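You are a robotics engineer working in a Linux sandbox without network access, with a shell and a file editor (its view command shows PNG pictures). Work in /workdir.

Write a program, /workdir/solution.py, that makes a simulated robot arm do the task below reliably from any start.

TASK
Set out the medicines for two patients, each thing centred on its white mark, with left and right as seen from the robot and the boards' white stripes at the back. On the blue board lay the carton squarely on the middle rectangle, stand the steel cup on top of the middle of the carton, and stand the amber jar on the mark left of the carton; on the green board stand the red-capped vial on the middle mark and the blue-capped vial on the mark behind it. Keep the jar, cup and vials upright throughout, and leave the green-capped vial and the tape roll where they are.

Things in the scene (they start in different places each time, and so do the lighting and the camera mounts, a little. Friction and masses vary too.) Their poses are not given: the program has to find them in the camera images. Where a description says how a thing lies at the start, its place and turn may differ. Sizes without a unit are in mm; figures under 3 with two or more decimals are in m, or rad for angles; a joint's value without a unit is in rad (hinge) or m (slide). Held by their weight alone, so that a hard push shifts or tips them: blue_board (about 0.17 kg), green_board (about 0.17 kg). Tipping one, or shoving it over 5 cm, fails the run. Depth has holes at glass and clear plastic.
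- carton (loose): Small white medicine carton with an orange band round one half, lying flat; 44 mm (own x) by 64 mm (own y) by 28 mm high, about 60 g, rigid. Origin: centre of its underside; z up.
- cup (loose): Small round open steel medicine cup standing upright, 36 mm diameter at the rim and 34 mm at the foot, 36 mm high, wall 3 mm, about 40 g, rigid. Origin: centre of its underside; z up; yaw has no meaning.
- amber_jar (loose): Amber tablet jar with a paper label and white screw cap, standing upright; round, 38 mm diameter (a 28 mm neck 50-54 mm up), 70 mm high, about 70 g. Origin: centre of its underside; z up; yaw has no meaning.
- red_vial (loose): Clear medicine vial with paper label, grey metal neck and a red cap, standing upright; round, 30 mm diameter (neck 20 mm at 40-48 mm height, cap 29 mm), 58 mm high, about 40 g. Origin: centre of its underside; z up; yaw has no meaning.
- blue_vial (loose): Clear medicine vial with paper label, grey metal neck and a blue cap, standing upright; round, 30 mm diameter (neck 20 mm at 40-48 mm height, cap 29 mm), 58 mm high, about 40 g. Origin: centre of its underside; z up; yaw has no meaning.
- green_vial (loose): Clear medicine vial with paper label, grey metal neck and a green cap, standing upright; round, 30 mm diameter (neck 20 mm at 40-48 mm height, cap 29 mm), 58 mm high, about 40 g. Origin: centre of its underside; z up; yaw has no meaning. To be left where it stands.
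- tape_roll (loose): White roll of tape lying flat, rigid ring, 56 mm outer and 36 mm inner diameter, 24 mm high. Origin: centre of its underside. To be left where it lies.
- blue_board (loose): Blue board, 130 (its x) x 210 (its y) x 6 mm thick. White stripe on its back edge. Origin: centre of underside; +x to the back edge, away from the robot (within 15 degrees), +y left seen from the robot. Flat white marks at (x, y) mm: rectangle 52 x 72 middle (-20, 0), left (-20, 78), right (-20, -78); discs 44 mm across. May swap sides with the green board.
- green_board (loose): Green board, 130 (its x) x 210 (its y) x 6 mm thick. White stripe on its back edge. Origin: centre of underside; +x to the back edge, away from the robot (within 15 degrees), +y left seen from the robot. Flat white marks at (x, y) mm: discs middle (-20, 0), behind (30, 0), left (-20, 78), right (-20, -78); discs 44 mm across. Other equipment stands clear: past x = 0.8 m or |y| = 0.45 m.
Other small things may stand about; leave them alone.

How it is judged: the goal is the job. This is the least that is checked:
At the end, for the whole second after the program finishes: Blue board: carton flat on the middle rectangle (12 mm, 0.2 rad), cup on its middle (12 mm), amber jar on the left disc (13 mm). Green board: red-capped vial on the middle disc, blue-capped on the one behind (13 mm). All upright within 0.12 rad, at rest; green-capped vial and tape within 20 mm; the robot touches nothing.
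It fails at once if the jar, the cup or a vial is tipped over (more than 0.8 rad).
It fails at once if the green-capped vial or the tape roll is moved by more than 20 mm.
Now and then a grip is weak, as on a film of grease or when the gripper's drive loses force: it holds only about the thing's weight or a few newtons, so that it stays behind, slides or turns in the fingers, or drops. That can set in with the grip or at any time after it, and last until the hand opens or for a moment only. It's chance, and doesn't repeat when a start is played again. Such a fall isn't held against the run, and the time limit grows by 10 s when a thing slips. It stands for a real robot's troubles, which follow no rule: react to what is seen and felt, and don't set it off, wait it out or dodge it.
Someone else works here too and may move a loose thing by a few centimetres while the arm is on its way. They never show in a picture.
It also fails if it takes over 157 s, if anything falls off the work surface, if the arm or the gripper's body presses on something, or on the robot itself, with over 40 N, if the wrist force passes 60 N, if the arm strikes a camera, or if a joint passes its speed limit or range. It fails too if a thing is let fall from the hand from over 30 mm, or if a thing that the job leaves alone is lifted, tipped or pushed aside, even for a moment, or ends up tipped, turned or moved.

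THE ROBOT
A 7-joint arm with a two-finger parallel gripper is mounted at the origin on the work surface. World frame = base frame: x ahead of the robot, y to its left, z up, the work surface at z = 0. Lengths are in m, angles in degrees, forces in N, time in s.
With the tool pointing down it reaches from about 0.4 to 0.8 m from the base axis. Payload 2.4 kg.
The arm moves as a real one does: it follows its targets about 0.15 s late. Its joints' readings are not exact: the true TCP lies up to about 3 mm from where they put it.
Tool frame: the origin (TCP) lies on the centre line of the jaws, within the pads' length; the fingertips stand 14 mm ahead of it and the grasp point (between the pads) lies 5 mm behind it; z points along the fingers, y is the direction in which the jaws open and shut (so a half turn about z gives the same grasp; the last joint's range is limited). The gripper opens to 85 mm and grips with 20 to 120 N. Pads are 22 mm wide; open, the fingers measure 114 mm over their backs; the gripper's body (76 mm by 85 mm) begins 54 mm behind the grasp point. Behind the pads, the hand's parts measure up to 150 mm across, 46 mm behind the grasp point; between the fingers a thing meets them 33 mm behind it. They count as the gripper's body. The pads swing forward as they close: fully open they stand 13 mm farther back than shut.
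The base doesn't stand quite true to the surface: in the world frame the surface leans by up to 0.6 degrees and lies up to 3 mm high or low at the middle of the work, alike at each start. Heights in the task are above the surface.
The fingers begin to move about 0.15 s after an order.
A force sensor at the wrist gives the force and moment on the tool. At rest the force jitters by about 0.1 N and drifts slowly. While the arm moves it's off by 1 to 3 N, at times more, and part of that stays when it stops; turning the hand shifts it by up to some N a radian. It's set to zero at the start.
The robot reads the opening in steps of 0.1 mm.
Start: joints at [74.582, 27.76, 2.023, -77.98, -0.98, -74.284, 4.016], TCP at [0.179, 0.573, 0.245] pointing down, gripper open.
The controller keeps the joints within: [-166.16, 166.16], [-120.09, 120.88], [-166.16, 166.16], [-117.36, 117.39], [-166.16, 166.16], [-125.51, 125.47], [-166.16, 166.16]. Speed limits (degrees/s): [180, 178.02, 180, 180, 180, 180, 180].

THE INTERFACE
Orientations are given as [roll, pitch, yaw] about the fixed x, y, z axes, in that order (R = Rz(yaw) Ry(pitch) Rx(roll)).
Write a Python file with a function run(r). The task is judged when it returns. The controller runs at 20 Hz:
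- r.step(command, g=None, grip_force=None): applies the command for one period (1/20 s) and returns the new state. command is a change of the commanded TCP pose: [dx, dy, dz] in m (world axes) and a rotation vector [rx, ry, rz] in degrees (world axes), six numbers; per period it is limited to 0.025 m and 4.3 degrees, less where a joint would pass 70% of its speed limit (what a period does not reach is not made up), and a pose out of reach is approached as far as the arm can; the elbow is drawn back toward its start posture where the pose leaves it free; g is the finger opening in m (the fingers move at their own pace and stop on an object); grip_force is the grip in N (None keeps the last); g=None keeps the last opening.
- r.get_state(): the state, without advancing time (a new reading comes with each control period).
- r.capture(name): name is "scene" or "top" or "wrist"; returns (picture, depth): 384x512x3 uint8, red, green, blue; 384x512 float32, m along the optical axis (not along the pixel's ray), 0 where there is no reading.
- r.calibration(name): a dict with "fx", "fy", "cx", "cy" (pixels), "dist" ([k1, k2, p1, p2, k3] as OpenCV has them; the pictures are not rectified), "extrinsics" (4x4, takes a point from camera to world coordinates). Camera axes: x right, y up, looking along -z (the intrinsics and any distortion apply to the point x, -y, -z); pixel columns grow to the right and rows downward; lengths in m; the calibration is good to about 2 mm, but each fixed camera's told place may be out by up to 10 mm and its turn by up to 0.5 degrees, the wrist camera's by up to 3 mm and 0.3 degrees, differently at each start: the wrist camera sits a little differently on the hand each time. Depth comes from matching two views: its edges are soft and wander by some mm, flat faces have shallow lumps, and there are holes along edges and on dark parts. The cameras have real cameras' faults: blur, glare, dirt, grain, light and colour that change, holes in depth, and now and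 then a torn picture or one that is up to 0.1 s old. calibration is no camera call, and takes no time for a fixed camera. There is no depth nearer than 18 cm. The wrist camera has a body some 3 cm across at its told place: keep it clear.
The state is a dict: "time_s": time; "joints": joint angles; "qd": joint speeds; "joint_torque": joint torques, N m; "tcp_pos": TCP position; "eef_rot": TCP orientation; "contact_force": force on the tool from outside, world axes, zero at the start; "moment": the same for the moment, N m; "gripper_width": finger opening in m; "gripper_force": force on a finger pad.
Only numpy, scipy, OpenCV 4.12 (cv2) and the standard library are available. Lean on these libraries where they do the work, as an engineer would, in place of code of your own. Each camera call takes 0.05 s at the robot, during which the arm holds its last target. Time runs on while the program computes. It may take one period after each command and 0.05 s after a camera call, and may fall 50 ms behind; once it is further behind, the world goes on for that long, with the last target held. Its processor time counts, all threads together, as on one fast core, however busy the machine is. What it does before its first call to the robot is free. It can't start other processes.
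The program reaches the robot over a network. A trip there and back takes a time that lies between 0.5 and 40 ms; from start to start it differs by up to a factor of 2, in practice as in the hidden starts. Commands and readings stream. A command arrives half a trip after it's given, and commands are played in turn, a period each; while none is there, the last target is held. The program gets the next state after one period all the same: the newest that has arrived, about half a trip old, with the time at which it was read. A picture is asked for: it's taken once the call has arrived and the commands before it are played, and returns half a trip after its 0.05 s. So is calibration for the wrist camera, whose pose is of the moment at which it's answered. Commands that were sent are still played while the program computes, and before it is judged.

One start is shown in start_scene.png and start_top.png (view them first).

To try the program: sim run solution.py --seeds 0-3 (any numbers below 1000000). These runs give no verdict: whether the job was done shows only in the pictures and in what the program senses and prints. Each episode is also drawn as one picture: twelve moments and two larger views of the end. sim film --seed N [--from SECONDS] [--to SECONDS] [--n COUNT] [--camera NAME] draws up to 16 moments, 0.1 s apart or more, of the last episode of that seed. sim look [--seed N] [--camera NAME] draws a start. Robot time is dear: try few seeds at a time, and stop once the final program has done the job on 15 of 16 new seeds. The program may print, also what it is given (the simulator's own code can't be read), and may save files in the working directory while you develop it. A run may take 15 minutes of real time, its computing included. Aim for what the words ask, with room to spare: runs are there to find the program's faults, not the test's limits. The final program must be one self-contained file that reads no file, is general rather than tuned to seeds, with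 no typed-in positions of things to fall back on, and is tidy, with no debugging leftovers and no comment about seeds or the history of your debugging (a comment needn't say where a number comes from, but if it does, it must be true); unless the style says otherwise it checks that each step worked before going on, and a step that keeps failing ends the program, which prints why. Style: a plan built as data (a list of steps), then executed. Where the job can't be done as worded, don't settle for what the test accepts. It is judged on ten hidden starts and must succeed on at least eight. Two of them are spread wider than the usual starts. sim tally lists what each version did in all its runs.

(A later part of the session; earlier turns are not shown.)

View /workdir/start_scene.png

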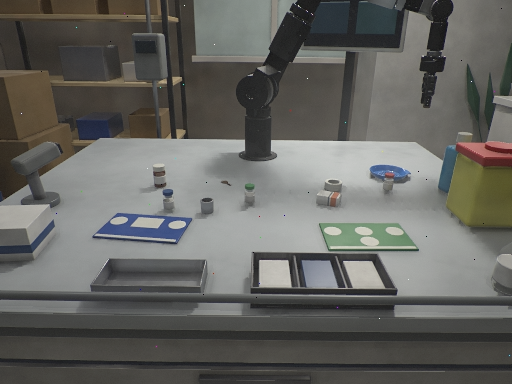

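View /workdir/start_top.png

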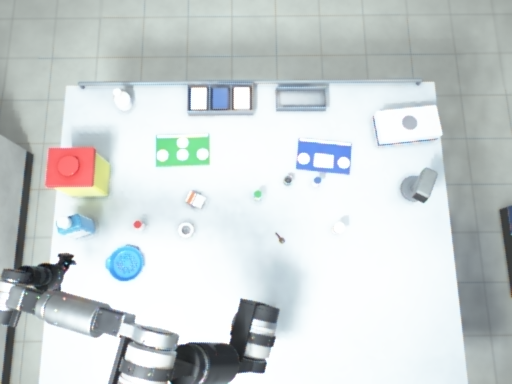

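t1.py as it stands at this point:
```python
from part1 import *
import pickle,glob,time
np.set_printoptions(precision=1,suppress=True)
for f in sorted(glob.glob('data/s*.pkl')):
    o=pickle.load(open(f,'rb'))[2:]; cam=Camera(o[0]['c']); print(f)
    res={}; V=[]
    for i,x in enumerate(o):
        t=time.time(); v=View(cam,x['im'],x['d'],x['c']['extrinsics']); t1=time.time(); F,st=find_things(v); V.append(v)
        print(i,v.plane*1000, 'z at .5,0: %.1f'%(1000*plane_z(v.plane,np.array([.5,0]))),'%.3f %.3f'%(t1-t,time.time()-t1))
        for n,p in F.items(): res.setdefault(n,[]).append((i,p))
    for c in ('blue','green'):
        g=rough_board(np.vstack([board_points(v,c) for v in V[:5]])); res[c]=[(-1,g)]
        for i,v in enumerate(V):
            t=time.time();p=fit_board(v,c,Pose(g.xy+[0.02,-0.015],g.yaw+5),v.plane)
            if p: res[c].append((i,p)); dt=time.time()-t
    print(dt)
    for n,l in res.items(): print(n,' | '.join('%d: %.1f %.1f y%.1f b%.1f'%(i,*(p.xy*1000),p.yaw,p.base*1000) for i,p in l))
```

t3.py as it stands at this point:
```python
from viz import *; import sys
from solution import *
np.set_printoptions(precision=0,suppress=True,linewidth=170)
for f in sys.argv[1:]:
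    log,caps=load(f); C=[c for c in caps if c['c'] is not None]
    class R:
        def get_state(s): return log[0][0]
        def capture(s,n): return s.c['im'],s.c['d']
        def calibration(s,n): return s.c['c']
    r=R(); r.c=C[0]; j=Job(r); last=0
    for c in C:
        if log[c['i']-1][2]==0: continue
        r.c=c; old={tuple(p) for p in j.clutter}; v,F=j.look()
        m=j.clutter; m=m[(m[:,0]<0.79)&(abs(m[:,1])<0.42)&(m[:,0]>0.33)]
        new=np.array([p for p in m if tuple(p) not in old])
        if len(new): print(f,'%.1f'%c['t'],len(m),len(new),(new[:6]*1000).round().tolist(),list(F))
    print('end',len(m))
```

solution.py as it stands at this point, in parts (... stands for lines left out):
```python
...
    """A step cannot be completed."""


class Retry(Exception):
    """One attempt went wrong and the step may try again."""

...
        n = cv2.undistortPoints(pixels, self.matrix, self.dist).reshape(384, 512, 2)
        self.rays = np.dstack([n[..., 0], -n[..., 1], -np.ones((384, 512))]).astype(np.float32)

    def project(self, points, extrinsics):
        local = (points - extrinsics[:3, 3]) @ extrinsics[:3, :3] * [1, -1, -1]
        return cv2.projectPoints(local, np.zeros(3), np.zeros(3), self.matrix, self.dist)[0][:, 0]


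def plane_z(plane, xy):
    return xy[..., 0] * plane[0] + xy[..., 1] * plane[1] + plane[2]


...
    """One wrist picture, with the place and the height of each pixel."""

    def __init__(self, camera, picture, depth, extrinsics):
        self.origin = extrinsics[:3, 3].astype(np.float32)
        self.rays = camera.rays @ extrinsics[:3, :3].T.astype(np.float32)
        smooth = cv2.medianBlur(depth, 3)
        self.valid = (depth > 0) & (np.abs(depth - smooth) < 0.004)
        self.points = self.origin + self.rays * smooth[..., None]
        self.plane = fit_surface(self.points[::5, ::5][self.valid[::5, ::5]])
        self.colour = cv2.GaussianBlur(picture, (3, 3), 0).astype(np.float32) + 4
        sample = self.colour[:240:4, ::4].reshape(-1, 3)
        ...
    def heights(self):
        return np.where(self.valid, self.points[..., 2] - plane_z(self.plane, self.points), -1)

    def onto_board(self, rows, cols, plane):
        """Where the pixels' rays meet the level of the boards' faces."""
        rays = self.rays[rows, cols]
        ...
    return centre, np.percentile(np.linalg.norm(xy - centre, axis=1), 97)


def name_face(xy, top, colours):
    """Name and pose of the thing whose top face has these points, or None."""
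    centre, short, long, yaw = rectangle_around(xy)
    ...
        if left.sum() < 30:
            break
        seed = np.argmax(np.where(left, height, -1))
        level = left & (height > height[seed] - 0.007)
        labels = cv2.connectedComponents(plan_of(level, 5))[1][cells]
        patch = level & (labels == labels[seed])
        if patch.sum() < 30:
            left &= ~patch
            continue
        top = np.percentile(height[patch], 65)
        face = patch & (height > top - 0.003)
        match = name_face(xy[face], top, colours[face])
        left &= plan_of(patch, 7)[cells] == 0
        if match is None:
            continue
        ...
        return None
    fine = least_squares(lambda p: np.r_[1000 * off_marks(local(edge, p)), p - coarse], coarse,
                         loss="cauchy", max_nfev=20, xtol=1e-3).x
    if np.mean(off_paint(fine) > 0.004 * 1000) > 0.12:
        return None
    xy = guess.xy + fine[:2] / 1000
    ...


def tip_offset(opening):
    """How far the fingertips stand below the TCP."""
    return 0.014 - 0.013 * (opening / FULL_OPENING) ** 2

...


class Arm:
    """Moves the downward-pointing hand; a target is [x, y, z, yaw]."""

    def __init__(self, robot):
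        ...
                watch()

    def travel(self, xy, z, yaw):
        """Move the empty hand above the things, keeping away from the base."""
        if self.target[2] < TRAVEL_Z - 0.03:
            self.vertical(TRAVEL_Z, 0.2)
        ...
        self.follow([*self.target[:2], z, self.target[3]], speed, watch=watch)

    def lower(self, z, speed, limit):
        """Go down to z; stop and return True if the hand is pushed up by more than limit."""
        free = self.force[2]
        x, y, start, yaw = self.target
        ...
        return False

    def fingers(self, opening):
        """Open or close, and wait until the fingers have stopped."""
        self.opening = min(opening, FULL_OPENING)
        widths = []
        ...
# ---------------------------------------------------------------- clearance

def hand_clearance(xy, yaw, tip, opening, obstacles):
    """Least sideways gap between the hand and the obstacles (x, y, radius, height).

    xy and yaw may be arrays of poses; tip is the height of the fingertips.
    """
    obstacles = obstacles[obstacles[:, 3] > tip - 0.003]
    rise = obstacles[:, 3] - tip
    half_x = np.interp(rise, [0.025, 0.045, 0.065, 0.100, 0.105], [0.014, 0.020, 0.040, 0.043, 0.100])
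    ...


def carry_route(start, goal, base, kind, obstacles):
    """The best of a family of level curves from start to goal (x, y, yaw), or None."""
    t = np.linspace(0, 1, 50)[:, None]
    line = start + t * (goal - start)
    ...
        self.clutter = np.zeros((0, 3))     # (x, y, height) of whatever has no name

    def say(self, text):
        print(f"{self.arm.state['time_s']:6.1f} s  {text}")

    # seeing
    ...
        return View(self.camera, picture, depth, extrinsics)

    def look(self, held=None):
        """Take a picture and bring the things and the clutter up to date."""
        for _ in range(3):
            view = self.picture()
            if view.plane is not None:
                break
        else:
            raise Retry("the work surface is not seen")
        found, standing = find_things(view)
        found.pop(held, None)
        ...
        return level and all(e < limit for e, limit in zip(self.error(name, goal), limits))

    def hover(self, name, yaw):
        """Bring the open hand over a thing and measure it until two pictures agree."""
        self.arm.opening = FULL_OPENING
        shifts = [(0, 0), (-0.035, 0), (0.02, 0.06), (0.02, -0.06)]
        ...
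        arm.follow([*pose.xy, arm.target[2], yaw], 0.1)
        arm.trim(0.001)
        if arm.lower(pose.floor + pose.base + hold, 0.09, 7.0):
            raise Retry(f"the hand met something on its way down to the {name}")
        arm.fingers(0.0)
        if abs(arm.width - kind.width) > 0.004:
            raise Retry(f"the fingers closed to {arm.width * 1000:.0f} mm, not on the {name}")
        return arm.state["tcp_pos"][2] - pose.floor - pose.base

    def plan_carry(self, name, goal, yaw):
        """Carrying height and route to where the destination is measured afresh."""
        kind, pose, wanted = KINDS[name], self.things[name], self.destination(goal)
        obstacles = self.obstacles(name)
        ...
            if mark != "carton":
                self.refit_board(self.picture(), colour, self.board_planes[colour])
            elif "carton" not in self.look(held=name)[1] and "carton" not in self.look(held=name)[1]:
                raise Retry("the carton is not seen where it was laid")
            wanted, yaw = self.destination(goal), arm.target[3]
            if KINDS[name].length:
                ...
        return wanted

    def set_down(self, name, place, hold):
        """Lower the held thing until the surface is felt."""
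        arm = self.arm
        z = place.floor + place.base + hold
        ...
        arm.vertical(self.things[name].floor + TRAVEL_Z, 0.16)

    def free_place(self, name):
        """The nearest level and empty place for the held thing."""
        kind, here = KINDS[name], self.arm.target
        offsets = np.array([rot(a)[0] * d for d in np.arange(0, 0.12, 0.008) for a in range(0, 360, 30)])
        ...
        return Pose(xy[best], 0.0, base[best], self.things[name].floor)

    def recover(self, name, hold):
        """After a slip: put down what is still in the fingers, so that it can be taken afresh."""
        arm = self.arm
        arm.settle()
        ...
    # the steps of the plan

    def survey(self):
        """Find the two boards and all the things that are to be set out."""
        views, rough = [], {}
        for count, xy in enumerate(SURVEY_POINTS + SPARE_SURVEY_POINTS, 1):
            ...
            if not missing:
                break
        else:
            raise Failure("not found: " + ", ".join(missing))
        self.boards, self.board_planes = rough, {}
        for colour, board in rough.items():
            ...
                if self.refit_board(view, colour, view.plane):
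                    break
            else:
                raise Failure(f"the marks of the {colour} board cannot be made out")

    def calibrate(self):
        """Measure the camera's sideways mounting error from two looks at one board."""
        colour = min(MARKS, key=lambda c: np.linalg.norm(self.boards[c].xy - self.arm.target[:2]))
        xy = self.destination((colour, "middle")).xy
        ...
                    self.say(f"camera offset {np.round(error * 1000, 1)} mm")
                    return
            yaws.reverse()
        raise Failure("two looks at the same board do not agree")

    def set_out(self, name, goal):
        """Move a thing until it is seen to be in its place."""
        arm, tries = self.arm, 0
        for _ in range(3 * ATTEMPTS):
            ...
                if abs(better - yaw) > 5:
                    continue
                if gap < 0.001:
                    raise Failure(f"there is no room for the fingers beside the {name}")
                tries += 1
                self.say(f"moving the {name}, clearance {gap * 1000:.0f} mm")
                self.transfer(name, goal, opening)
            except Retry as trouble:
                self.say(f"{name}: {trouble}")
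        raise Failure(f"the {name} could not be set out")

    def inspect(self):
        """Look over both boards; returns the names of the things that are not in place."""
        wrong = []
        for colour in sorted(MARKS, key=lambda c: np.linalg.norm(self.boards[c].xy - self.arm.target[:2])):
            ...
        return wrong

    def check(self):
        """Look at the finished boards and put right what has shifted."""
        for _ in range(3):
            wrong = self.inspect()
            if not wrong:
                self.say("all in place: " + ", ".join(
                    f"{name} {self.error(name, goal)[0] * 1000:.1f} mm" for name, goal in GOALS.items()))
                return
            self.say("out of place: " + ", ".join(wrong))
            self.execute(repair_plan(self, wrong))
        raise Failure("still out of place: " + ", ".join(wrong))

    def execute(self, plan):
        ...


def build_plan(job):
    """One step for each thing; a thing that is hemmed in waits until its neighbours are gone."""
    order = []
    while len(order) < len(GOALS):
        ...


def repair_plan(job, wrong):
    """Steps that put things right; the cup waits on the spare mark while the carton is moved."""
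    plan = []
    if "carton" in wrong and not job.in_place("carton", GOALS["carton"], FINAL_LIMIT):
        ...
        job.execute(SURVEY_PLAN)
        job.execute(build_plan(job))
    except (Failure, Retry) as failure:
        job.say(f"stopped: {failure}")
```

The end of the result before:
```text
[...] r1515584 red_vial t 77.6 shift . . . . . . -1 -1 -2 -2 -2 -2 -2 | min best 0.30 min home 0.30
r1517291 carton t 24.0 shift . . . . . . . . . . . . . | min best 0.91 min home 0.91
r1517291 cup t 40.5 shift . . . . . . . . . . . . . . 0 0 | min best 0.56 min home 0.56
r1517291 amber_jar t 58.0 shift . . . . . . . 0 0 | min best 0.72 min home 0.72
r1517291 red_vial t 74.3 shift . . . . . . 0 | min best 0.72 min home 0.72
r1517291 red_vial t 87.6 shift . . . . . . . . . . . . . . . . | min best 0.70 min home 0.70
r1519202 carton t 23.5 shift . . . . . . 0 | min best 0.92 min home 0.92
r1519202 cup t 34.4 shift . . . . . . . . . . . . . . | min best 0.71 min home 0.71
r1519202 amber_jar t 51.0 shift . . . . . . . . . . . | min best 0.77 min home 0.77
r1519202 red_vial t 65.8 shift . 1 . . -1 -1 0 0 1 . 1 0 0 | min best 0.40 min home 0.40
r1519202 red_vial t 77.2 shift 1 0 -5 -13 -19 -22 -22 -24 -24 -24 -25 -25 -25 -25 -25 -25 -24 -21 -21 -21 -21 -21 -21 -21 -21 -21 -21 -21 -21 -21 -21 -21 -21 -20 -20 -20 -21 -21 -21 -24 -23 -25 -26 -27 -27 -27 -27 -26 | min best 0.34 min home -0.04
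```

```bash
cd /workdir; python3 - <<'E'
s=open('part1.py').read()
s=s.replace('''class Retry(Exception):''','''class Blocked(Failure):
    """A thing is hemmed in, so that the order of the steps has to change."""


class Retry(Exception):''')
s=s.replace('''
    def project(self, points, extrinsics):
        local = (points - extrinsics[:3, 3]) @ extrinsics[:3, :3] * [1, -1, -1]
        return cv2.projectPoints(local, np.zeros(3), np.zeros(3), self.matrix, self.dist)[0][:, 0]
''','''
    def project(self, points, extrinsics):
        """Pixels (column, row) and depths of points in the world."""
        local = (points - extrinsics[:3, 3]) @ extrinsics[:3, :3] * [1, -1, -1]
        pixels = cv2.projectPoints(local, np.zeros(3), np.zeros(3), self.matrix, self.dist)[0]
        return np.clip(pixels[:, 0], -9999, 9999).round().astype(np.int32), local[:, 2]
''')
s=s.replace('''        self.origin = extrinsics[:3, 3].astype(np.float32)
''','''        self.camera, self.extrinsics = camera, extrinsics
        self.origin = extrinsics[:3, 3].astype(np.float32)
''')
s=s.replace('''        smooth = cv2.medianBlur(depth, 3)
        self.valid = (depth > 0) & (np.abs(depth - smooth) < 0.004)
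        self.points = self.origin + self.rays * smooth[..., None]
''','''        self.depth = cv2.medianBlur(depth, 3)
        self.valid = (depth > 0) & (np.abs(depth - self.depth) < 0.004)
        self.points = self.origin + self.rays * self.depth[..., None]
''')
s=s.replace('''    def onto_board(''','''    def sees_through(self, spots):
        """Which of the spots (x, y, height) this view shows to be empty air."""
        if not len(spots):
            return np.zeros(0, bool)
        points = np.c_[spots[:, :2], spots[:, 2] + plane_z(self.plane, spots)]
        pixels, depths = self.camera.project(points, self.extrinsics)
        shown = ((pixels >= 0) & (pixels < [512, 384])).all(axis=1) & (depths > 0.19)
        cols, rows = np.where(shown[:, None], pixels, 0).T
        return shown & (self.depth[rows, cols] > depths + 0.008)

    def onto_board(''')
s=s.replace('''def name_face(''','''def top_face(xy, height):
    """Which of a patch's points make up its top face, which may lean a little."""
    face = height > np.percentile(height, 65) - 0.003
    design = np.c_[xy - xy.mean(axis=0), np.ones(len(xy))]
    for _ in range(3):
        plane = np.linalg.lstsq(design[face], height[face], rcond=None)[0]
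        face = np.abs(height - design @ plane) < 0.0025
    return face


def name_face(''')
s=s.replace('''        top = np.percentile(height[patch], 65)
        face = patch & (height > top - 0.003)
        match = name_face(xy[face], top, colours[face])
''','''        face = np.flatnonzero(patch)[top_face(xy[patch], height[patch])]
        match = name_face(xy[face], np.median(height[face]), colours[face]) if len(face) > 20 else None
''')
s=s.replace("height[seed] - 0.007)","height[seed] - 0.008)")
s=s.replace("off_paint(fine) > 0.004 * 1000)","off_paint(fine) > 4)")
open('part1.py','w').write(s)
E
cat > part2.py <<'E'

def one_per_cell(spots, size):
    """The highest of the spots (x, y, height) in each cell of a grid, and how many it had."""
    spots = spots[np.argsort(-spots[:, 2])]
    cells = np.round(spots[:, :2] / size).astype(int) @ [1, 10000]
    _, first, counts = np.unique(cells, return_index=True, return_counts=True)
    return spots[first], counts


# ---------------------------------------------------------------------- arm

PERIOD = 0.05
FULL_OPENING = 0.085
GRIP_FORCE = 40.0
INNER_REACH, OUTER_REACH = 0.40, 0.77
YAW_REACH = 130           # largest turn of the hand away from the arm's own direction
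TRAVEL_Z = 0.135          # TCP height at which the empty hand clears everything


def tip_offset(opening):
    """How far the fingertips stand below the TCP."""
    return 0.014 - 0.013 * (opening / FULL_OPENING) ** 2


def azimuth(xy):
    return np.degrees(np.arctan2(xy[1], xy[0]))


def progress(duration):
    """Shares of a move done after each period: even speed with soft ends."""
    steps = max(int(np.ceil(duration / PERIOD)), 1)
    ramp = int(np.clip(steps, 2, 7))
    speed = np.convolve(np.ones(steps), np.hanning(ramp + 2)[1:-1])
    return np.cumsum(speed) / speed.sum()


class Arm:
    """Moves the downward-pointing hand; a target is [x, y, z, yaw]."""

    def __init__(self, robot):
        self.robot = robot
        self.state = robot.get_state()
        self.target = np.r_[self.state["tcp_pos"], self.state["eef_rot"][2]]
        self.opening = FULL_OPENING

    @property
    def width(self):
        return self.state["gripper_width"]

    @property
    def force(self):
        return np.asarray(self.state["contact_force"])

    def send(self, command):
        self.state = self.robot.step(list(command), g=self.opening, grip_force=GRIP_FORCE)

    def step(self, target):
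        change = target - self.target
        self.target = np.array(target, float)
        self.send([*change[:3], 0, 0, change[3]])

    def settle(self, watch=None):
        for count in range(30):
            before = np.array(self.state["tcp_pos"])
            self.send(np.zeros(6))
            if watch:
                watch()
            still = np.linalg.norm(self.state["tcp_pos"] - before) < 0.0003
            if count >= 4 and still and np.abs(self.state["qd"]).max() < 1.5:
                return

    def trim(self, watch=None):
        """Come to rest and make up any motion that was lost; False if the target is out of reach."""
        for _ in range(4):
            self.settle(watch)
            wanted = Rotation.from_euler("xyz", [180, 0, self.target[3]], degrees=True)
            reached = Rotation.from_euler("xyz", self.state["eef_rot"], degrees=True)
            shift = self.target[:3] - self.state["tcp_pos"]
            turn = (wanted * reached.inv()).as_rotvec(degrees=True)
            if np.linalg.norm(shift) < 0.0025 and np.linalg.norm(turn) < 0.5:
                return True
            steps = int(max(np.linalg.norm(shift) / 0.004, np.linalg.norm(turn))) + 1
            for _ in range(steps):
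                self.send(np.r_[shift, turn] / steps)
        self.settle(watch)
        self.target[:3] = self.state["tcp_pos"]
        return False

    def follow(self, route, speed, watch=None):
        """Pass through the targets of a route (one speed, or one for each leg)."""
        route = np.vstack([self.target, route])
        legs = np.diff(route, axis=0)
        times = np.maximum(np.linalg.norm(legs[:, :3], axis=1) / speed, np.abs(legs[:, 3]) / 65)
        times = np.r_[0, np.cumsum(times + 1e-6)]
        for share in progress(times[-1]):
            self.step(np.array([np.interp(share * times[-1], times, axis) for axis in route.T]))
            if watch:
                watch()

    def vertical(self, z, speed, watch=None):
        self.follow([*self.target[:2], z, self.target[3]], speed, watch)

    def travel(self, xy, z, yaw):
        """Move the empty hand above the things, keeping away from the base."""
        route = np.linspace(self.target, [*xy, z, yaw], 20)
        radii = np.linalg.norm(route[:, :2], axis=1)
        least = np.minimum(np.linspace(radii[0], radii[-1], 20), INNER_REACH + 0.02)
        route[:, :2] *= np.maximum(least / radii, 1)[:, None]
        self.follow(route, 0.36)
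        self.trim()

    def lower(self, z, speed, limit):
        """Go down to z; stop and return True if the hand is pushed up by more than limit."""
        free = self.force[2]
        x, y, start, yaw = self.target
        for share in np.r_[progress(abs(start - z) / speed), np.ones(4)]:
            self.step(np.array([x, y, start + share * (z - start), yaw]))
            if self.force[2] - free > limit:
                self.step(np.array([x, y, self.state["tcp_pos"][2], yaw]))
                return True
        return False

    def fingers(self, opening):
        """Open or close, and wait until the fingers have stopped."""
        self.opening = min(opening, FULL_OPENING)
        widths = []
        for _ in range(40):
            self.send(np.zeros(6))
            widths.append(self.width)
            if abs(self.width - self.opening) < 0.0015:
                return
            if len(widths) >= 7 and np.ptp(widths[-3:]) < 0.0003:
                return


# ----------------------------------------------------------- grips and routes

RELEASE_PLAY = 0.016      # how much the fingers open to let go


@dataclass
class Grip:
    """A way to hold a thing."""
    name: str
    span: float           # the thing's size between the pads
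    depth: float          # and along them
    turn: float = 0.0     # the hand's yaw less the thing's, for the carton
    yaw: float = 0.0      # the hand's yaw at the pick
    opening: float = 0.0  # of the fingers on the way down
    gap: float = 0.0      # between the hand and the neighbours
    hold: float = 0.0     # height of the TCP above the thing's underside

    @property
    def kind(self):
        return KINDS[self.name]

    def squared(self, yaw, pose):
        """The hand yaw nearest to yaw that fits the thing at a pose."""
        return yaw + half_turn(pose.yaw + self.turn - yaw) if self.kind.length else yaw


def hand_clearance(xy, yaw, tip, opening, obstacles):
    """Least sideways gap between the hand and the obstacles (x, y, radius, height).

    xy and yaw may be arrays of poses; tip is the height of the fingertips. The hand's
    outline widens with height: pads, links, body, camera.
    """
    obstacles = obstacles[obstacles[:, 3] > tip - 0.003]
    rise = obstacles[:, 3] - tip
    half_x = np.interp(rise, [0.025, 0.045, 0.065, 0.100, 0.105], [0.014, 0.020, 0.040, 0.043, 0.100])
    half_y = np.interp(rise, [0.025, 0.055], [opening / 2 + 0.016, 0.075])
    offset = obstacles[:, :2] - np.asarray(xy)[..., None, :]
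    c, s = np.cos(np.radians(yaw))[..., None], np.sin(np.radians(yaw))[..., None]
    local = np.stack([c * offset[..., 0] + s * offset[..., 1],
                      c * offset[..., 1] - s * offset[..., 0]], axis=-1)
    gaps = box_distance(local, np.c_[half_x, half_y]) - obstacles[:, 2]
    return gaps.min(axis=-1, initial=1.0)


def thing_clearance(xy, base, kind, obstacles):
    """The same for a thing that is carried with its underside at base."""
    near = obstacles[obstacles[:, 3] > base - 0.008]
    gaps = np.linalg.norm(near[:, :2] - np.asarray(xy)[..., None, :], axis=-1) - near[:, 2]
    return gaps.min(axis=-1, initial=1.0) - kind.radius


def best_yaw(grip, pose, opening, obstacles, preferred):
    """The hand yaw that leaves most room round a thing at a pose, and that room."""
    if grip.kind.length:
        yaws = pose.yaw + grip.turn + np.array([-360, -180, 0, 180])
    else:
        yaws = np.arange(-180, 181, 10.0)
    yaws = yaws[np.abs(yaws - azimuth(pose.xy)) < YAW_REACH]
    gaps = hand_clearance(pose.xy, yaws, pose.base + grip.kind.tip, opening, obstacles)
    best = np.argmax(np.minimum(gaps, 0.025) - 0.00005 * np.abs(yaws - preferred))
    return yaws[best], gaps[best]


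def best_grip(name, pose, obstacles, preferred):
    """The first grip with room to spare, or else the one with the most room."""
    kind = KINDS[name]
    if kind.length:
        grips = [Grip(name, kind.width, kind.length, 90, opening=kind.width + play)
                 for play in (0.030, 0.020, 0.014)]
        grips.append(Grip(name, kind.length, kind.width, 0, opening=kind.length + 0.018))
    else:
        grips = [Grip(name, kind.width, kind.width, opening=kind.width + play)
                 for play in (0.030, 0.020, 0.014)]
    for grip in grips:
        grip.yaw, grip.gap = best_yaw(grip, pose, grip.opening, obstacles, preferred)
        if grip.gap > (grip.opening - grip.span) / 2:
            return grip
    return max(grips, key=lambda grip: grip.gap)


def carry_route(start, goal, base, grip, obstacles):
    """The best of a family of level curves from start to goal (x, y, yaw), or None."""
    t = np.linspace(0, 1, 50)[:, None]
    line = start + t * (goal - start)
    along = goal[:2] - start[:2]
    across = rot(90) @ along / max(np.linalg.norm(along), 1e-6)
    bends = np.array([0, 0.04, -0.04, 0.09, -0.09, 0.16, -0.16, 0.26, -0.26])
    first, second = (b.reshape(-1, 1, 1) for b in np.meshgrid(bends, bends))
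    xy = line[:, :2] + 3 * t * (1 - t) * (first * (1 - t) + second * t) * across
    apart = np.linalg.norm(obstacles[:, None, :2] - line[::7, :2], axis=-1)
    obstacles = obstacles[apart.min(axis=1) < 0.3]
    gaps = np.minimum(thing_clearance(xy, base, grip.kind, obstacles),
                      hand_clearance(xy, line[:, 2], base + grip.kind.tip, grip.span, obstacles))
    covered = np.cumsum(np.linalg.norm(np.diff(xy, axis=1, prepend=xy[:, :1]), axis=-1), axis=1)
    length = covered[:, -1]
    # Near its two ends a route may be about as tight as the ends themselves are.
    needed = np.minimum(0.85 * gaps[:, :1] + 0.1 * covered,
                        0.85 * gaps[:, -1:] + 0.1 * (length[:, None] - covered))
    radii = np.linalg.norm(xy, axis=-1)
    ends = radii[0, [0, -1]]
    usable = ((gaps > np.clip(needed, 0.004, 0.022)).all(axis=1)
              & (radii.min(axis=1) > min(INNER_REACH, *ends) - 0.002)
              & (radii.max(axis=1) < max(OUTER_REACH, *ends) + 0.002))
    if not usable.any():
        return None
    # Passing over something costs too: the thing could drop on it.
    gaps = np.minimum(gaps, thing_clearance(xy, 0.0, grip.kind, obstacles))
    cost = length * (1 + 60 * np.maximum(0.05 - gaps, 0).mean(axis=1))
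    best = np.argmin(np.where(usable, cost, np.inf))
    return np.c_[xy[best], line[:, 2]]


class GripWatch:
    """Called after each period of a carry; raises Retry if the thing is felt or seen to slip."""

    def __init__(self, arm, camera, grip):
        self.arm, self.width, self.force = arm, arm.width, arm.force
        self.calls = 0
        picture = arm.robot.capture("wrist")[0]
        extrinsics = np.asarray(arm.robot.calibration("wrist")["extrinsics"])

        def pixels(points):
            points = np.array(points)
            world = np.c_[points[:, :2] @ rot(arm.target[3]).T, points[:, 2]] + arm.state["tcp_pos"]
            return camera.project(world, extrinsics)[0]

        # The strip of the thing that shows between the fingers, short of the palm.
        corners = [(x * grip.depth / 2, y * grip.span / 4, z - grip.hold)
                   for x in (-1, 1) for y in (-1, 1) for z in (0.004, grip.kind.height)]
        mask = np.zeros(picture.shape[:2], np.uint8)
        cv2.fillConvexPoly(mask, cv2.convexHull(pixels(corners)), 1)
        mask[min(pixels([(-0.019, 0, 0.014)])[0, 1], 360):] = 0
        x, y, w, h = cv2.boundingRect(mask)
        self.window = np.s_[y - 40:y + h + 20, x - 8:x + w + 16]
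        self.mask = mask[y:y + h, x:x + w]
        self.template = self.edges(picture)[40:40 + h, 8:8 + w]

    def edges(self, picture):
        brightness = np.log(cv2.GaussianBlur(picture[self.window], (0, 0), 1.5).astype(np.float32) + 10)
        return cv2.Sobel(brightness, cv2.CV_32F, 0, 1)

    def has_moved(self):
        scores = cv2.matchTemplate(self.edges(self.arm.robot.capture("wrist")[0]), self.template,
                                   cv2.TM_CCORR_NORMED, mask=self.mask)
        scores = np.nan_to_num(scores, posinf=0, neginf=0).max(axis=1)
        unmoved = scores[37:44].max()
        return scores.max() > unmoved + 0.12 or unmoved < 0.1

    def __call__(self):
        arm = self.arm
        if arm.width < self.width - 0.004:
            raise Retry("it left the fingers")
        if arm.state["gripper_force"] < GRIP_FORCE / 3:
            raise Retry("the grip went weak")
        if np.linalg.norm(arm.force - self.force) > 9:
            raise Retry("it met something on the way")
        self.calls += 1
        if self.calls % 2 == 0 and self.has_moved() and self.has_moved():
            raise Retry("it slid in the fingers")


# ---------------------------------------------------------------------- job

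GOALS = {
    "carton": ("blue", "middle"),
    "cup": ("blue", "carton"),
    "amber_jar": ("blue", "left"),
    "blue_vial": ("green", "behind"),
    "red_vial": ("green", "middle"),
}
SURVEY_Z = 0.28
SURVEY_POINTS = [(0.40, 0.29), (0.40, 0.0), (0.40, -0.29), (0.63, -0.22), (0.63, 0.22)]
SPARE_SURVEY_POINTS = [(0.70, 0.0), (0.52, 0.14), (0.50, 0.36), (0.30, 0.36), (0.37, 0.15),
                       (0.37, -0.15), (0.30, -0.36), (0.50, -0.36), (0.52, -0.14)]
CARRY_HEIGHTS = (0.020, 0.050, 0.092)   # of the underside: the lowest with a clear route is used
CARTON_LOOK = (0.045, 0.082)    # how far back and how high the cup is held to see the carton
ATTEMPTS = 6
CLOSE_ENOUGH = (0.004, 3.0)     # a thing set down further off than this is moved once more
FINAL_LIMIT = (0.007, 6.0)      # nothing is left further off than this


class Job:
    def __init__(self, robot):
        self.robot = robot
        self.arm = Arm(robot)
        self.camera = Camera(robot.calibration("wrist"))
        self.mount_error = np.zeros(2)      # of the camera's told place, turning with the hand
        self.things, self.boards, self.board_planes = {}, {}, {}
        self.clutter = np.zeros((0, 3))     # (x, y, height) of whatever has no name

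    def say(self, text):
        print(f"{self.arm.state['time_s']:6.1f} s  {text}")

    # what is where

    def picture(self):
        picture, depth = self.robot.capture("wrist")
        extrinsics = np.array(self.robot.calibration("wrist")["extrinsics"], float)
        extrinsics[:2, 3] -= rot(self.arm.target[3]) @ self.mount_error
        return View(self.camera, picture, depth, extrinsics)

    def look(self):
        """Take a picture and bring the things and the clutter up to date."""
        for _ in range(3):
            view = self.picture()
            if view.plane is not None:
                break
        else:
            raise Retry("the work surface is not seen")
        found, standing = find_things(view)
        self.things.update(found)
        spots, counts = one_per_cell(standing, 0.012)
        kept = self.clutter[~view.sees_through(self.clutter)]
        clutter = one_per_cell(np.vstack([kept, spots[counts >= 10]]), 0.012)[0]
        for name, pose in self.things.items():
            apart = np.linalg.norm(clutter[:, :2] - pose.xy, axis=1)
            clutter = clutter[apart > KINDS[name].radius + 0.012]
        self.clutter = clutter
        return view, found

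    def refit_board(self, view, colour, plane):
        pose = fit_board(view, colour, self.boards[colour], plane)
        if pose:
            self.boards[colour], self.board_planes[colour] = pose, plane
        return pose

    def nearest_boards(self):
        return sorted(MARKS, key=lambda c: np.linalg.norm(self.boards[c].xy - self.arm.target[:2]))

    def obstacles(self, *left_out):
        """All that stands about, as upright cylinders (x, y, radius, height)."""
        discs = [np.c_[self.clutter[:, :2], np.full(len(self.clutter), 0.010), self.clutter[:, 2]]]
        for name, pose in self.things.items():
            kind = KINDS[name]
            if name in left_out:
                continue
            if kind.length:
                centres = [(x, y) for x in (-0.013, 0.013) for y in (-0.023, -0.008, 0.008, 0.023)]
                radius = 0.013
            else:
                centres, radius = [(0, 0)], kind.radius
            discs += [[[*(pose.xy + rot(pose.yaw) @ c), radius, pose.base + kind.height]]
                      for c in centres]
        return np.vstack(discs)

    def board_edge(self, xy):
        """Distance from the nearest board's edge; negative on a board."""
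        return np.min([box_distance((xy - board.xy) @ rot(board.yaw), BOARD_HALF)
                       for board in self.boards.values()], axis=0)

    def destination(self, goal):
        colour, mark = goal
        if mark == "carton":
            carton = self.things["carton"]
            return Pose(carton.xy, carton.yaw, carton.base + KINDS["carton"].height, carton.floor)
        board = self.boards[colour]
        xy = board.xy + rot(board.yaw) @ MARKS[colour][mark]
        return Pose(xy, board.yaw, BOARD_TOP, plane_z(self.board_planes[colour], xy))

    def error(self, name, goal):
        pose, wanted = self.things[name], self.destination(goal)
        turn = abs(half_turn(pose.yaw - wanted.yaw)) if KINDS[name].length else 0.0
        return np.linalg.norm(pose.xy - wanted.xy), turn

    def in_place(self, name, goal, limits=FINAL_LIMIT):
        level = abs(self.things[name].base - self.destination(goal).base) < 0.005
        return level and all(e < limit for e, limit in zip(self.error(name, goal), limits))

    def hover(self, name, yaw):
        """Bring the open hand over a thing and measure it until two pictures agree."""
        self.arm.opening = FULL_OPENING
        for shift in [(0, 0), (-0.04, 0), (0.02, 0.06), None, (-0.02, -0.03)]:
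            if shift is None:
                self.search(name)
                shift = (0, 0)
            before, misses = None, 0
            for _ in range(6):
                pose = self.things[name]
                xy = pose.xy + rot(yaw) @ shift
                z = pose.floor + max(pose.base + KINDS[name].height + 0.066, 0.112)
                if (np.linalg.norm(self.arm.target[:3] - [*xy, z]) > 0.012
                        or abs(self.arm.target[3] - yaw) > 1):
                    self.arm.travel(xy, z, yaw)
                view, found = self.look()
                if name not in found:
                    misses += 1
                    if misses == 2:
                        break
                elif before is not None and np.linalg.norm(found[name].xy - before) < 0.002:
                    return view
                else:
                    before = found[name].xy
        raise Failure(f"the {name} cannot be measured")

    def search(self, name):
        points = sorted(SURVEY_POINTS + SPARE_SURVEY_POINTS,
                        key=lambda p: np.linalg.norm(self.things[name].xy - p))
        for xy in points[:6]:
            self.arm.travel(xy, SURVEY_Z, 0)
            if name in self.look()[1]:
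                return
        raise Failure(f"the {name} is not to be seen upright near where it was")

    # handling

    def plan_carry(self, grip, goal):
        """Carrying height and route to where the destination is measured afresh."""
        pose, wanted = self.things[grip.name], self.destination(goal)
        obstacles = self.obstacles(grip.name)
        end_yaw, gap = best_yaw(grip, wanted, grip.span + RELEASE_PLAY, obstacles, grip.yaw)
        if gap < 0.002:
            raise Failure(f"there is no room for the fingers where the {grip.name} belongs")
        end = wanted.xy - rot(end_yaw) @ [CARTON_LOOK[0] if goal[1] == "carton" else 0, 0]
        for base in CARRY_HEIGHTS:
            if base > max(pose.base, wanted.base) + 0.008:
                route = carry_route(np.r_[pose.xy, grip.yaw], np.r_[end, end_yaw], base, grip, obstacles)
                if route is not None:
                    return base, route
        raise Failure(f"there is no clear way to carry the {grip.name}")

    def grasp(self, grip):
        """Go down and close on the thing below the hand."""
        arm, kind, pose = self.arm, grip.kind, self.things[grip.name]
        arm.opening = grip.opening
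        arm.follow([*pose.xy, arm.target[2], grip.yaw], 0.1)
        if not arm.trim():
            raise Retry("it is out of reach")
        underside = pose.floor + pose.base
        arm.vertical(underside + kind.height + 0.030, 0.15)
        if arm.lower(underside + kind.tip + tip_offset(grip.span), 0.06, 6.0):
            raise Retry("the hand met something on its way down")
        arm.fingers(0.0)
        if not -0.005 < arm.width - grip.span < 0.004:
            raise Retry(f"the fingers closed to {arm.width * 1000:.0f} mm")
        grip.hold = arm.state["tcp_pos"][2] - underside

    def carry(self, grip, goal, base, route, watch):
        """Lift the thing and take it along its route, slowly across the boards' edges."""
        floors = np.linspace(self.things[grip.name].floor, self.destination(goal).floor, len(route))
        targets = np.c_[route[:, :2], floors + base + grip.hold, route[:, 2]]
        from_edge = np.abs(self.board_edge(route[:, :2])) - grip.kind.radius
        watch()
        self.arm.vertical(targets[0, 2], 0.08, watch)
        self.arm.follow(targets, np.interp(from_edge, [0.01, 0.05], [0.12, 0.26]), watch)

    def aim(self, grip, goal, watch):
        """Measure the destination again and bring the held thing just above it."""
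        arm, (colour, mark) = self.arm, goal
        z = arm.target[2]
        if mark == "carton":
            arm.vertical(max(z, self.things["carton"].floor + CARTON_LOOK[1] + grip.hold), 0.15, watch)
            arm.settle(watch)
            if not any("carton" in self.look()[1] for _ in range(3)):
                raise Retry("the carton is not seen where it was laid")
            arm.vertical(z, 0.15, watch)
        else:
            arm.settle(watch)
            self.refit_board(self.picture(), colour, self.board_planes[colour])
        wanted = self.destination(goal)
        yaw = grip.squared(arm.target[3], wanted)
        arm.follow([[*wanted.xy, z, yaw],
                    [*wanted.xy, wanted.floor + wanted.base + grip.hold + 0.008, yaw]], 0.10, watch)
        if not arm.trim(watch):
            raise Retry("its place is out of reach")
        return wanted

    def set_down(self, grip, place):
        """Lower the held thing until the surface is felt."""
        arm = self.arm
        z = place.floor + place.base + grip.hold
        touched = arm.target[2] > z + 0.015 and arm.lower(z + 0.008, 0.025, 4.0)
        if not (touched or arm.lower(z - 0.005, 0.012, 2.5)):
            self.say(f"{grip.name}: it is down, but the grip was too slack to feel it")
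        yaw = half_turn(arm.target[3] - grip.turn)
        self.things[grip.name] = Pose(arm.target[:2].copy(), yaw, place.base, place.floor)

    def free_place(self, grip, goal):
        """The nearest level and empty place for the held thing."""
        kind, here, wanted = grip.kind, self.arm.target, self.destination(goal)
        if np.linalg.norm(wanted.xy - here[:2]) < 0.015:
            return wanted
        xy = here[:2] + [rot(a)[0] * d for d in np.arange(0, 0.12, 0.006) for a in range(0, 360, 30)]
        obstacles, edge = self.obstacles(grip.name), self.board_edge(xy)
        room = np.minimum(thing_clearance(xy, 0.0, kind, obstacles),
                          hand_clearance(xy, here[3], kind.tip, grip.span + RELEASE_PLAY, obstacles))
        # A thing that has slid down is never moved from the table on to a board.
        level = (edge > kind.radius + 0.003) | ((edge < -kind.width / 2) & (edge[0] < 0))
        best = np.argmax(level & (room > 0.002))
        floor = min(self.things[grip.name], wanted, key=lambda p: np.linalg.norm(p.xy - here[:2])).floor
        return Pose(xy[best], 0.0, BOARD_TOP if edge[best] < 0 else 0.0, floor)

    def recover(self, grip, goal):
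        """After a slip: put down what is still in the fingers, so that it can be taken afresh."""
        arm = self.arm
        arm.step(np.r_[self.arm.state["tcp_pos"][:2] + arm.target[:2], 2 * arm.target[2:]] / 2)
        arm.settle()
        if arm.width > grip.span / 2:
            place = self.free_place(grip, goal)
            arm.follow([*place.xy, *arm.target[2:]], 0.05)
            arm.settle()
            self.set_down(grip, place)
        else:
            self.things[grip.name].xy = arm.target[:2].copy()

    def let_go(self, grip):
        arm = self.arm
        if arm.width > grip.span / 2:
            arm.fingers(max(grip.span + RELEASE_PLAY, arm.width))
        arm.vertical(self.things[grip.name].floor + TRAVEL_Z, 0.16)

    def transfer(self, grip, goal):
        base, route = self.plan_carry(grip, goal)
        self.say(f"{grip.name}: picking up with {grip.gap * 1000:.0f} mm of room, "
                 f"to be carried {base * 1000:.0f} mm high")
        try:
            self.grasp(grip)
            watch = GripWatch(self.arm, self.camera, grip)
            try:
                self.carry(grip, goal, base, route, watch)
                self.set_down(grip, self.aim(grip, goal, watch))
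            except Retry:
                self.recover(grip, goal)
                raise
        finally:
            self.let_go(grip)

    # the steps of the plan

    def survey(self):
        """Find the two boards and all the things that are to be set out."""
        views = []
        for xy in SURVEY_POINTS + SPARE_SURVEY_POINTS:
            self.arm.travel(xy, SURVEY_Z, 0)
            views += [self.look()[0], self.look()[0]]
            if len(views) < 2 * len(SURVEY_POINTS):
                continue
            self.boards = {c: rough_board(np.vstack([board_points(v, c) for v in views[::2]]))
                           for c in MARKS}
            missing = [f"{c} board" for c in MARKS if self.boards[c] is None]
            missing += [name for name in GOALS if name not in self.things]
            if not missing:
                break
        else:
            raise Failure("not found: " + ", ".join(missing))
        for colour in MARKS:
            views.sort(key=lambda v: np.linalg.norm(v.origin[:2] - self.boards[colour].xy))
            if not any(self.refit_board(view, colour, view.plane) for view in views):
                raise Failure(f"the marks of the {colour} board cannot be made out")

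    def calibrate(self):
        """Measure the camera's sideways mounting error from two looks at one board."""
        for colour in self.nearest_boards() * 2:
            xy = self.destination((colour, "middle")).xy
            yaws, seen = [azimuth(xy) - 50, azimuth(xy) + 50], []
            for yaw in yaws:
                self.arm.travel(xy, TRAVEL_Z, yaw)
                view = self.look()[0]
                seen.append(fit_board(view, colour, self.boards[colour], view.plane))
            if all(seen):
                error = np.linalg.solve(rot(yaws[0]) - rot(yaws[1]), seen[0].xy - seen[1].xy)
                if np.linalg.norm(error) < 0.008:
                    self.mount_error = error
                    self.say(f"the camera's told place is out by {np.round(error * 1000, 1)} mm")
                    return
        raise Failure("two looks at the same board do not agree")

    def set_out(self, name, goal):
        """Move a thing until it is seen to be in its place."""
        arm, picks, placings = self.arm, 0, 0
        for _ in range(3 * ATTEMPTS):
            try:
                if self.in_place(name, goal):
                    view = self.hover(name, arm.target[3])
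                    self.refit_board(view, goal[0], view.plane)
                    if self.in_place(name, goal, CLOSE_ENOUGH if placings < 2 else FINAL_LIMIT):
                        self.say(f"{name}: in place, {self.error(name, goal)[0] * 1000:.1f} mm off")
                        return
                if picks == ATTEMPTS:
                    break
                yaw = best_grip(name, self.things[name], self.obstacles(name), arm.target[3]).yaw
                self.hover(name, yaw)
                grip = best_grip(name, self.things[name], self.obstacles(name), yaw)
                if grip.gap < 0.002:
                    raise Blocked(f"there is no room for the fingers beside the {name}")
                if abs(grip.yaw - yaw) < 25:
                    picks += 1
                    self.transfer(grip, goal)
                    placings += 1
            except Retry as trouble:
                self.say(f"{name}: {trouble}")
        raise Failure(f"the {name} could not be set out")

    def inspect(self):
        """Look over both boards; returns the names of the things that are not in place."""
        for colour in self.nearest_boards():
            board = self.boards[colour]
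            self.arm.travel(board.xy + rot(board.yaw) @ (-0.065, 0.030), 0.19, board.yaw)
            view, found = self.look()
            self.refit_board(view, colour, view.plane)
            for name, goal in GOALS.items():
                if goal[0] == colour and not (name in found and self.in_place(name, goal)):
                    view = self.hover(name, board.yaw)
                    self.refit_board(view, colour, view.plane)
        return [name for name, goal in GOALS.items() if not self.in_place(name, goal)]

    def check(self):
        """Look at the finished boards and put right what has shifted."""
        for repairs_left in (2, 1, 0):
            wrong = self.inspect()
            if not wrong:
                errors = [f"{name} {self.error(name, goal)[0] * 1000:.1f} mm"
                          for name, goal in GOALS.items()]
                turn = self.error("carton", GOALS["carton"])[1]
                self.say(f"all in place: {', '.join(errors)}; carton turned {turn:.1f} degrees")
                return
            if repairs_left:
                self.say("out of place: " + ", ".join(wrong))
                self.execute(repair_plan(wrong))
        raise Failure("still out of place: " + ", ".join(wrong))

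    def execute(self, plan):
        for action, *arguments in plan:
            getattr(self, action)(*arguments)


# --------------------------------------------------------------------- plans

SURVEY_PLAN = [("survey",), ("calibrate",)]


def build_plan(job):
    """One step for each thing; a thing that is hemmed in waits until its neighbours are gone."""
    waiting = [name for name, goal in GOALS.items() if not job.in_place(name, goal)]
    order = []

    def room(name):
        return min(best_grip(name, job.things[name], job.obstacles(name, *order), 0).gap, 0.008)

    while waiting:
        order.append(max((n for n in waiting if n != "cup" or "carton" not in waiting), key=room))
        waiting.remove(order[-1])
    return [("set_out", name, GOALS[name]) for name in order] + [("check",)]


def repair_plan(wrong):
    """Steps that put things right; the cup waits on the spare mark while the carton is moved."""
    plan = []
    if "carton" in wrong:
        plan.append(("set_out", "cup", ("blue", "right")))
        wrong = wrong + ["cup"]
    return plan + [("set_out", name, goal) for name, goal in GOALS.items() if name in wrong]


def run(r):
    job = Job(r)
    try:
        job.execute(SURVEY_PLAN)
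        for replans_left in (2, 1, 0):
            try:
                job.execute(build_plan(job))
                return
            except Blocked as blocked:
                if not replans_left:
                    raise
                job.say(f"{blocked}; planning again")
    except (Failure, Retry) as failure:
        job.say(f"stopped: {failure}")
E
python3 - <<'E'
s=open('/workdir/part2.py').read()
s=s.replace('''        arm.step(np.r_[self.arm.state["tcp_pos"][:2] + arm.target[:2], 2 * arm.target[2:]] / 2)
''','')
open('/workdir/part2.py','w').write(s)
E
cat part1.py part2.py > solution.py; python3 t1.py | grep -v 'z at' | cut -c1-200; python3 t3.py r1517801 r1515584 r1517291 | cut -c1-150
```

```text
data/s214459195.pkl
0.012687444686889648
amber_jar 0: 451.2 239.7 y0.0 b0.0 | 4: 450.5 238.0 y0.0 b0.0 | 10: 451.3 239.6 y0.0 b0.0
cup 0: 458.3 66.0 y0.0 b0.0 | 4: 458.0 64.1 y0.0 b0.0 | 8: 458.4 64.9 y0.0 b0.0 | 9: 457.2 65.5 y0.0 b0.0 | 10: 458.6 67.5 y0.0 b0.0
tape_roll 0: 373.6 102.7 y0.0 b0.0 | 4: 373.4 99.7 y0.0 b0.0 | 8: 374.3 100.4 y0.0 b0.0 | 9: 373.4 100.6 y0.0 b0.0 | 10: 374.8 103.2 y0.0 b0.0
red_vial 1: 508.8 -102.5 y0.0 b0.0 | 3: 506.7 -106.5 y0.0 b0.0 | 4: 506.6 -104.6 y0.0 b0.0 | 7: 508.3 -105.7 y0.0 b0.0 | 8: 506.9 -105.3 y0.0 b0.0
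blue_vial 3: 384.3 -210.2 y0.0 b0.0 | 4: 383.1 -209.7 y0.0 b0.0 | 5: 384.3 -211.1 y0.0 b0.0 | 6: 384.0 -210.4 y0.0 b0.0
carton 3: 391.8 -360.9 y6.1 b0.0 | 5: 379.6 -341.2 y4.4 b0.0 | 6: 378.6 -339.7 y4.1 b0.0
blue -1: 644.2 -145.4 y-6.1 b0.0 | 1: 645.8 -144.7 y-5.9 b0.0 | 2: 645.3 -145.4 y-6.0 b0.0 | 3: 645.0 -144.7 y-6.1 b0.0 | 4: 644.4 -146.4 y-6.1 b0.0 | 7: 645.8 -145.3 y-5.9 b0.0
green -1: 689.4 150.6 y9.2 b0.0 | 0: 689.8 151.0 y9.5 b0.0 | 1: 690.7 151.8 y9.3 b0.0 | 2: 690.5 150.6 y9.1 b0.0 | 4: 688.5 149.6 y9.4 b0.0
data/s214460798.pkl
0.017174243927001953
amber_jar 0: 446.2 35.5 y0.0 b0.1 | 4: 446.1 34.0 y0.0 b0.0 | 9: 447.3 35.1 y0.0 b0.0
red_vial 0: 455.2 339.0 y0.0 b0.0 | 11: 455.8 340.3 y0.0 b0.1
cup 0: 457.1 111.1 y0.0 b0.0 | 4: 456.4 109.0 y0.0 b0.0 | 8: 456.2 109.5 y0.0 b0.0 | 9: 457.7 109.9 y0.0 b0.0 | 10: 457.3 109.9 y0.0 b0.0
blue_vial 1: 515.9 -45.3 y0.0 b0.0 | 3: 514.2 -47.2 y0.0 b0.0 | 4: 514.1 -47.0 y0.0 b0.0 | 7: 515.2 -46.6 y0.0 b0.0 | 9: 515.6 -45.8 y0.0 b0.0 | 10: 514.9 -46.0 y0.0 b0.0
carton 1: 389.3 -210.7 y25.6 b0.0 | 3: 389.4 -211.5 y24.9 b0.1 | 4: 389.1 -212.1 y24.6 b0.0 | 5: 390.2 -211.8 y26.3 b0.0 | 6: 389.6 -211.8 y25.7 b0.1 | 8: 389.1 -211.1 y25.4 b0.0
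tape_roll 6: 262.1 -166.8 y0.0 b0.0
green_vial 8: 354.1 -13.1 y0.0 b0.0
blue -1: 637.5 119.1 y3.1 b0.0 | 0: 637.8 118.8 y3.1 b0.0 | 1: 637.3 119.5 y3.2 b0.0 | 2: 636.6 120.0 y3.0 b0.0 | 4: 636.9 119.0 y3.0 b0.0 | 7: 637.4 120.1 y3.1 b0.0 | 9: 638.5 120.6 y3.2 b0.0 | 10: 6
green -1: 701.9 -139.1 y-1.3 b0.0 | 1: 703.3 -139.3 y-1.1 b0.0 | 2: 702.3 -138.7 y-1.1 b0.0 | 7: 703.2 -138.9 y-1.2 b0.0
data/s214461708.pkl
0.012437105178833008
blue_vial 0: 532.2 155.9 y0.0 b0.0 | 4: 531.6 152.9 y0.0 b0.0 | 9: 533.3 155.1 y0.0 b0.0
tape_roll 0: 545.0 -35.6 y0.0 b0.0 | 1: 547.3 -35.4 y0.0 b0.0 | 2: 547.3 -38.9 y0.0 b0.0 | 3: 545.0 -39.9 y0.0 b0.0 | 4: 544.6 -38.5 y0.0 b0.0 | 8: 546.6 -38.0 y0.0 b0.0 | 9: 545.6 -35.5 y0.0 b0.0
carton 1: 427.3 -165.5 y-24.1 b0.0 | 3: 426.4 -167.5 y-24.0 b0.0 | 4: 426.1 -166.9 y-22.8 b0.0 | 6: 444.1 -177.5 y-23.4 b0.0 | 7: 442.9 -176.6 y-23.5 b0.0
amber_jar 3: 497.1 -429.9 y0.0 b0.0 | 5: 498.0 -431.4 y0.0 b0.0 | 6: 496.8 -430.0 y0.0 b0.0
cup 3: 487.7 -305.7 y0.0 b0.0 | 4: 486.4 -304.9 y0.0 b0.0 | 5: 488.4 -307.0 y0.0 b0.0 | 6: 487.8 -306.1 y0.0 b0.0 | 7: 486.7 -304.5 y0.0 b0.0
green_vial 10: 362.5 231.0 y0.0 b0.0 | 11: 362.1 232.5 y0.0 b0.0
red_vial 11: 373.4 391.8 y0.0 b0.0
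blue -1: 609.3 -296.3 y-3.0 b0.0 | 2: 610.3 -296.6 y-3.0 b0.0 | 3: 610.0 -296.5 y-2.9 b0.0 | 4: 608.8 -297.6 y-3.0 b0.0 | 5: 611.0 -296.6 y-3.0 b0.0 | 6: 610.1 -296.4 y-3.0 b0.0 | 7: 609.6 -296.5 y-2.
green -1: 654.5 250.8 y-1.7 b0.0 | 0: 655.5 251.4 y-2.1 b0.0 | 1: 656.3 252.4 y-2.1 b0.0 | 9: 655.2 251.3 y-1.4 b0.0
data/s214462137.pkl
0.01711750030517578
amber_jar 0: 429.0 -38.7 y0.0 b0.0 | 3: 427.5 -38.2 y0.0 b0.2 | 4: 428.7 -39.2 y0.0 b0.1 | 8: 428.5 -38.5 y0.0 b0.2
green_vial 0: 420.6 254.4 y0.0 b0.3 | 4: 418.6 254.3 y0.0 b0.3 | 10: 420.4 255.3 y0.0 b0.3 | 11: 420.5 255.2 y0.0 b0.3
blue_vial 0: 362.4 296.8 y0.0 b0.0 | 10: 362.7 297.5 y0.0 b0.2 | 11: 362.8 297.6 y0.0 b0.1
cup 0: 507.8 18.5 y0.0 b0.0 | 3: 506.0 19.8 y0.0 b0.0 | 4: 506.9 17.9 y0.0 b0.0 | 8: 507.1 18.6 y0.0 b0.0 | 9: 508.6 19.3 y0.0 b0.0
carton 1: 552.8 -104.1 y-22.3 b0.2 | 2: 551.9 -101.0 y-24.3 b0.0 | 3: 551.6 -102.3 y-23.7 b0.2 | 4: 552.1 -103.2 y-22.9 b0.0 | 7: 553.1 -102.7 y-23.3 b0.1 | 8: 552.5 -102.4 y-23.4 b0.1 | 9: 553.8 -102
tape_roll 3: 488.1 -344.0 y0.0 b0.0 | 5: 488.7 -345.5 y0.0 b0.0 | 6: 487.3 -343.9 y0.0 b0.0
red_vial 4: 371.6 -230.8 y0.0 b0.0 | 6: 371.7 -229.9 y0.0 b0.3 | 8: 371.7 -230.7 y0.0 b0.2
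blue -1: 645.7 117.8 y-0.4 b0.0 | 0: 648.2 117.2 y-0.3 b0.0 | 1: 646.8 117.8 y-0.3 b0.0 | 2: 646.0 119.1 y-0.5 b0.0 | 4: 647.0 118.1 y-0.4 b0.0 | 7: 647.6 119.4 y-0.4 b0.0 | 9: 648.2 119.3 y-0.2 b0.0
green -1: 649.6 -271.8 y4.6 b0.0 | 2: 650.2 -272.6 y5.3 b0.0 | 3: 650.8 -271.0 y5.4 b0.0 | 4: 650.7 -273.6 y5.4 b0.0 | 5: 650.8 -270.9 y5.5 b0.0 | 7: 651.9 -272.2 y5.4 b0.0
r1517801 5.7 6 6 [[374.0, -334.0, 29.0], [380.0, -333.0, 28.0], [375.0, -330.0, 27.0], [385.0, -330.0, 27.0], [399.0, -329.0, 27.0], [407.0, -329.0, 2
end 0
r1515584 3.0 4 4 [[446.0, -31.0, 30.0], [417.0, -25.0, 38.0], [427.0, -21.0, 37.0], [440.0, -24.0, 39.0]] ['green_vial', 'blue_vial', 'cup']
r1515584 5.7 3 3 [[474.0, -323.0, 18.0], [482.0, -320.0, 20.0], [487.0, -320.0, 19.0]] ['amber_jar', 'green_vial', 'red_vial', 'cup', 'carton']
end 0
r1517291 3.0 3 3 [[473.0, -21.0, 31.0], [482.0, -20.0, 30.0], [486.0, -20.0, 27.0]] ['blue_vial', 'carton', 'tape_roll']
end 0
```

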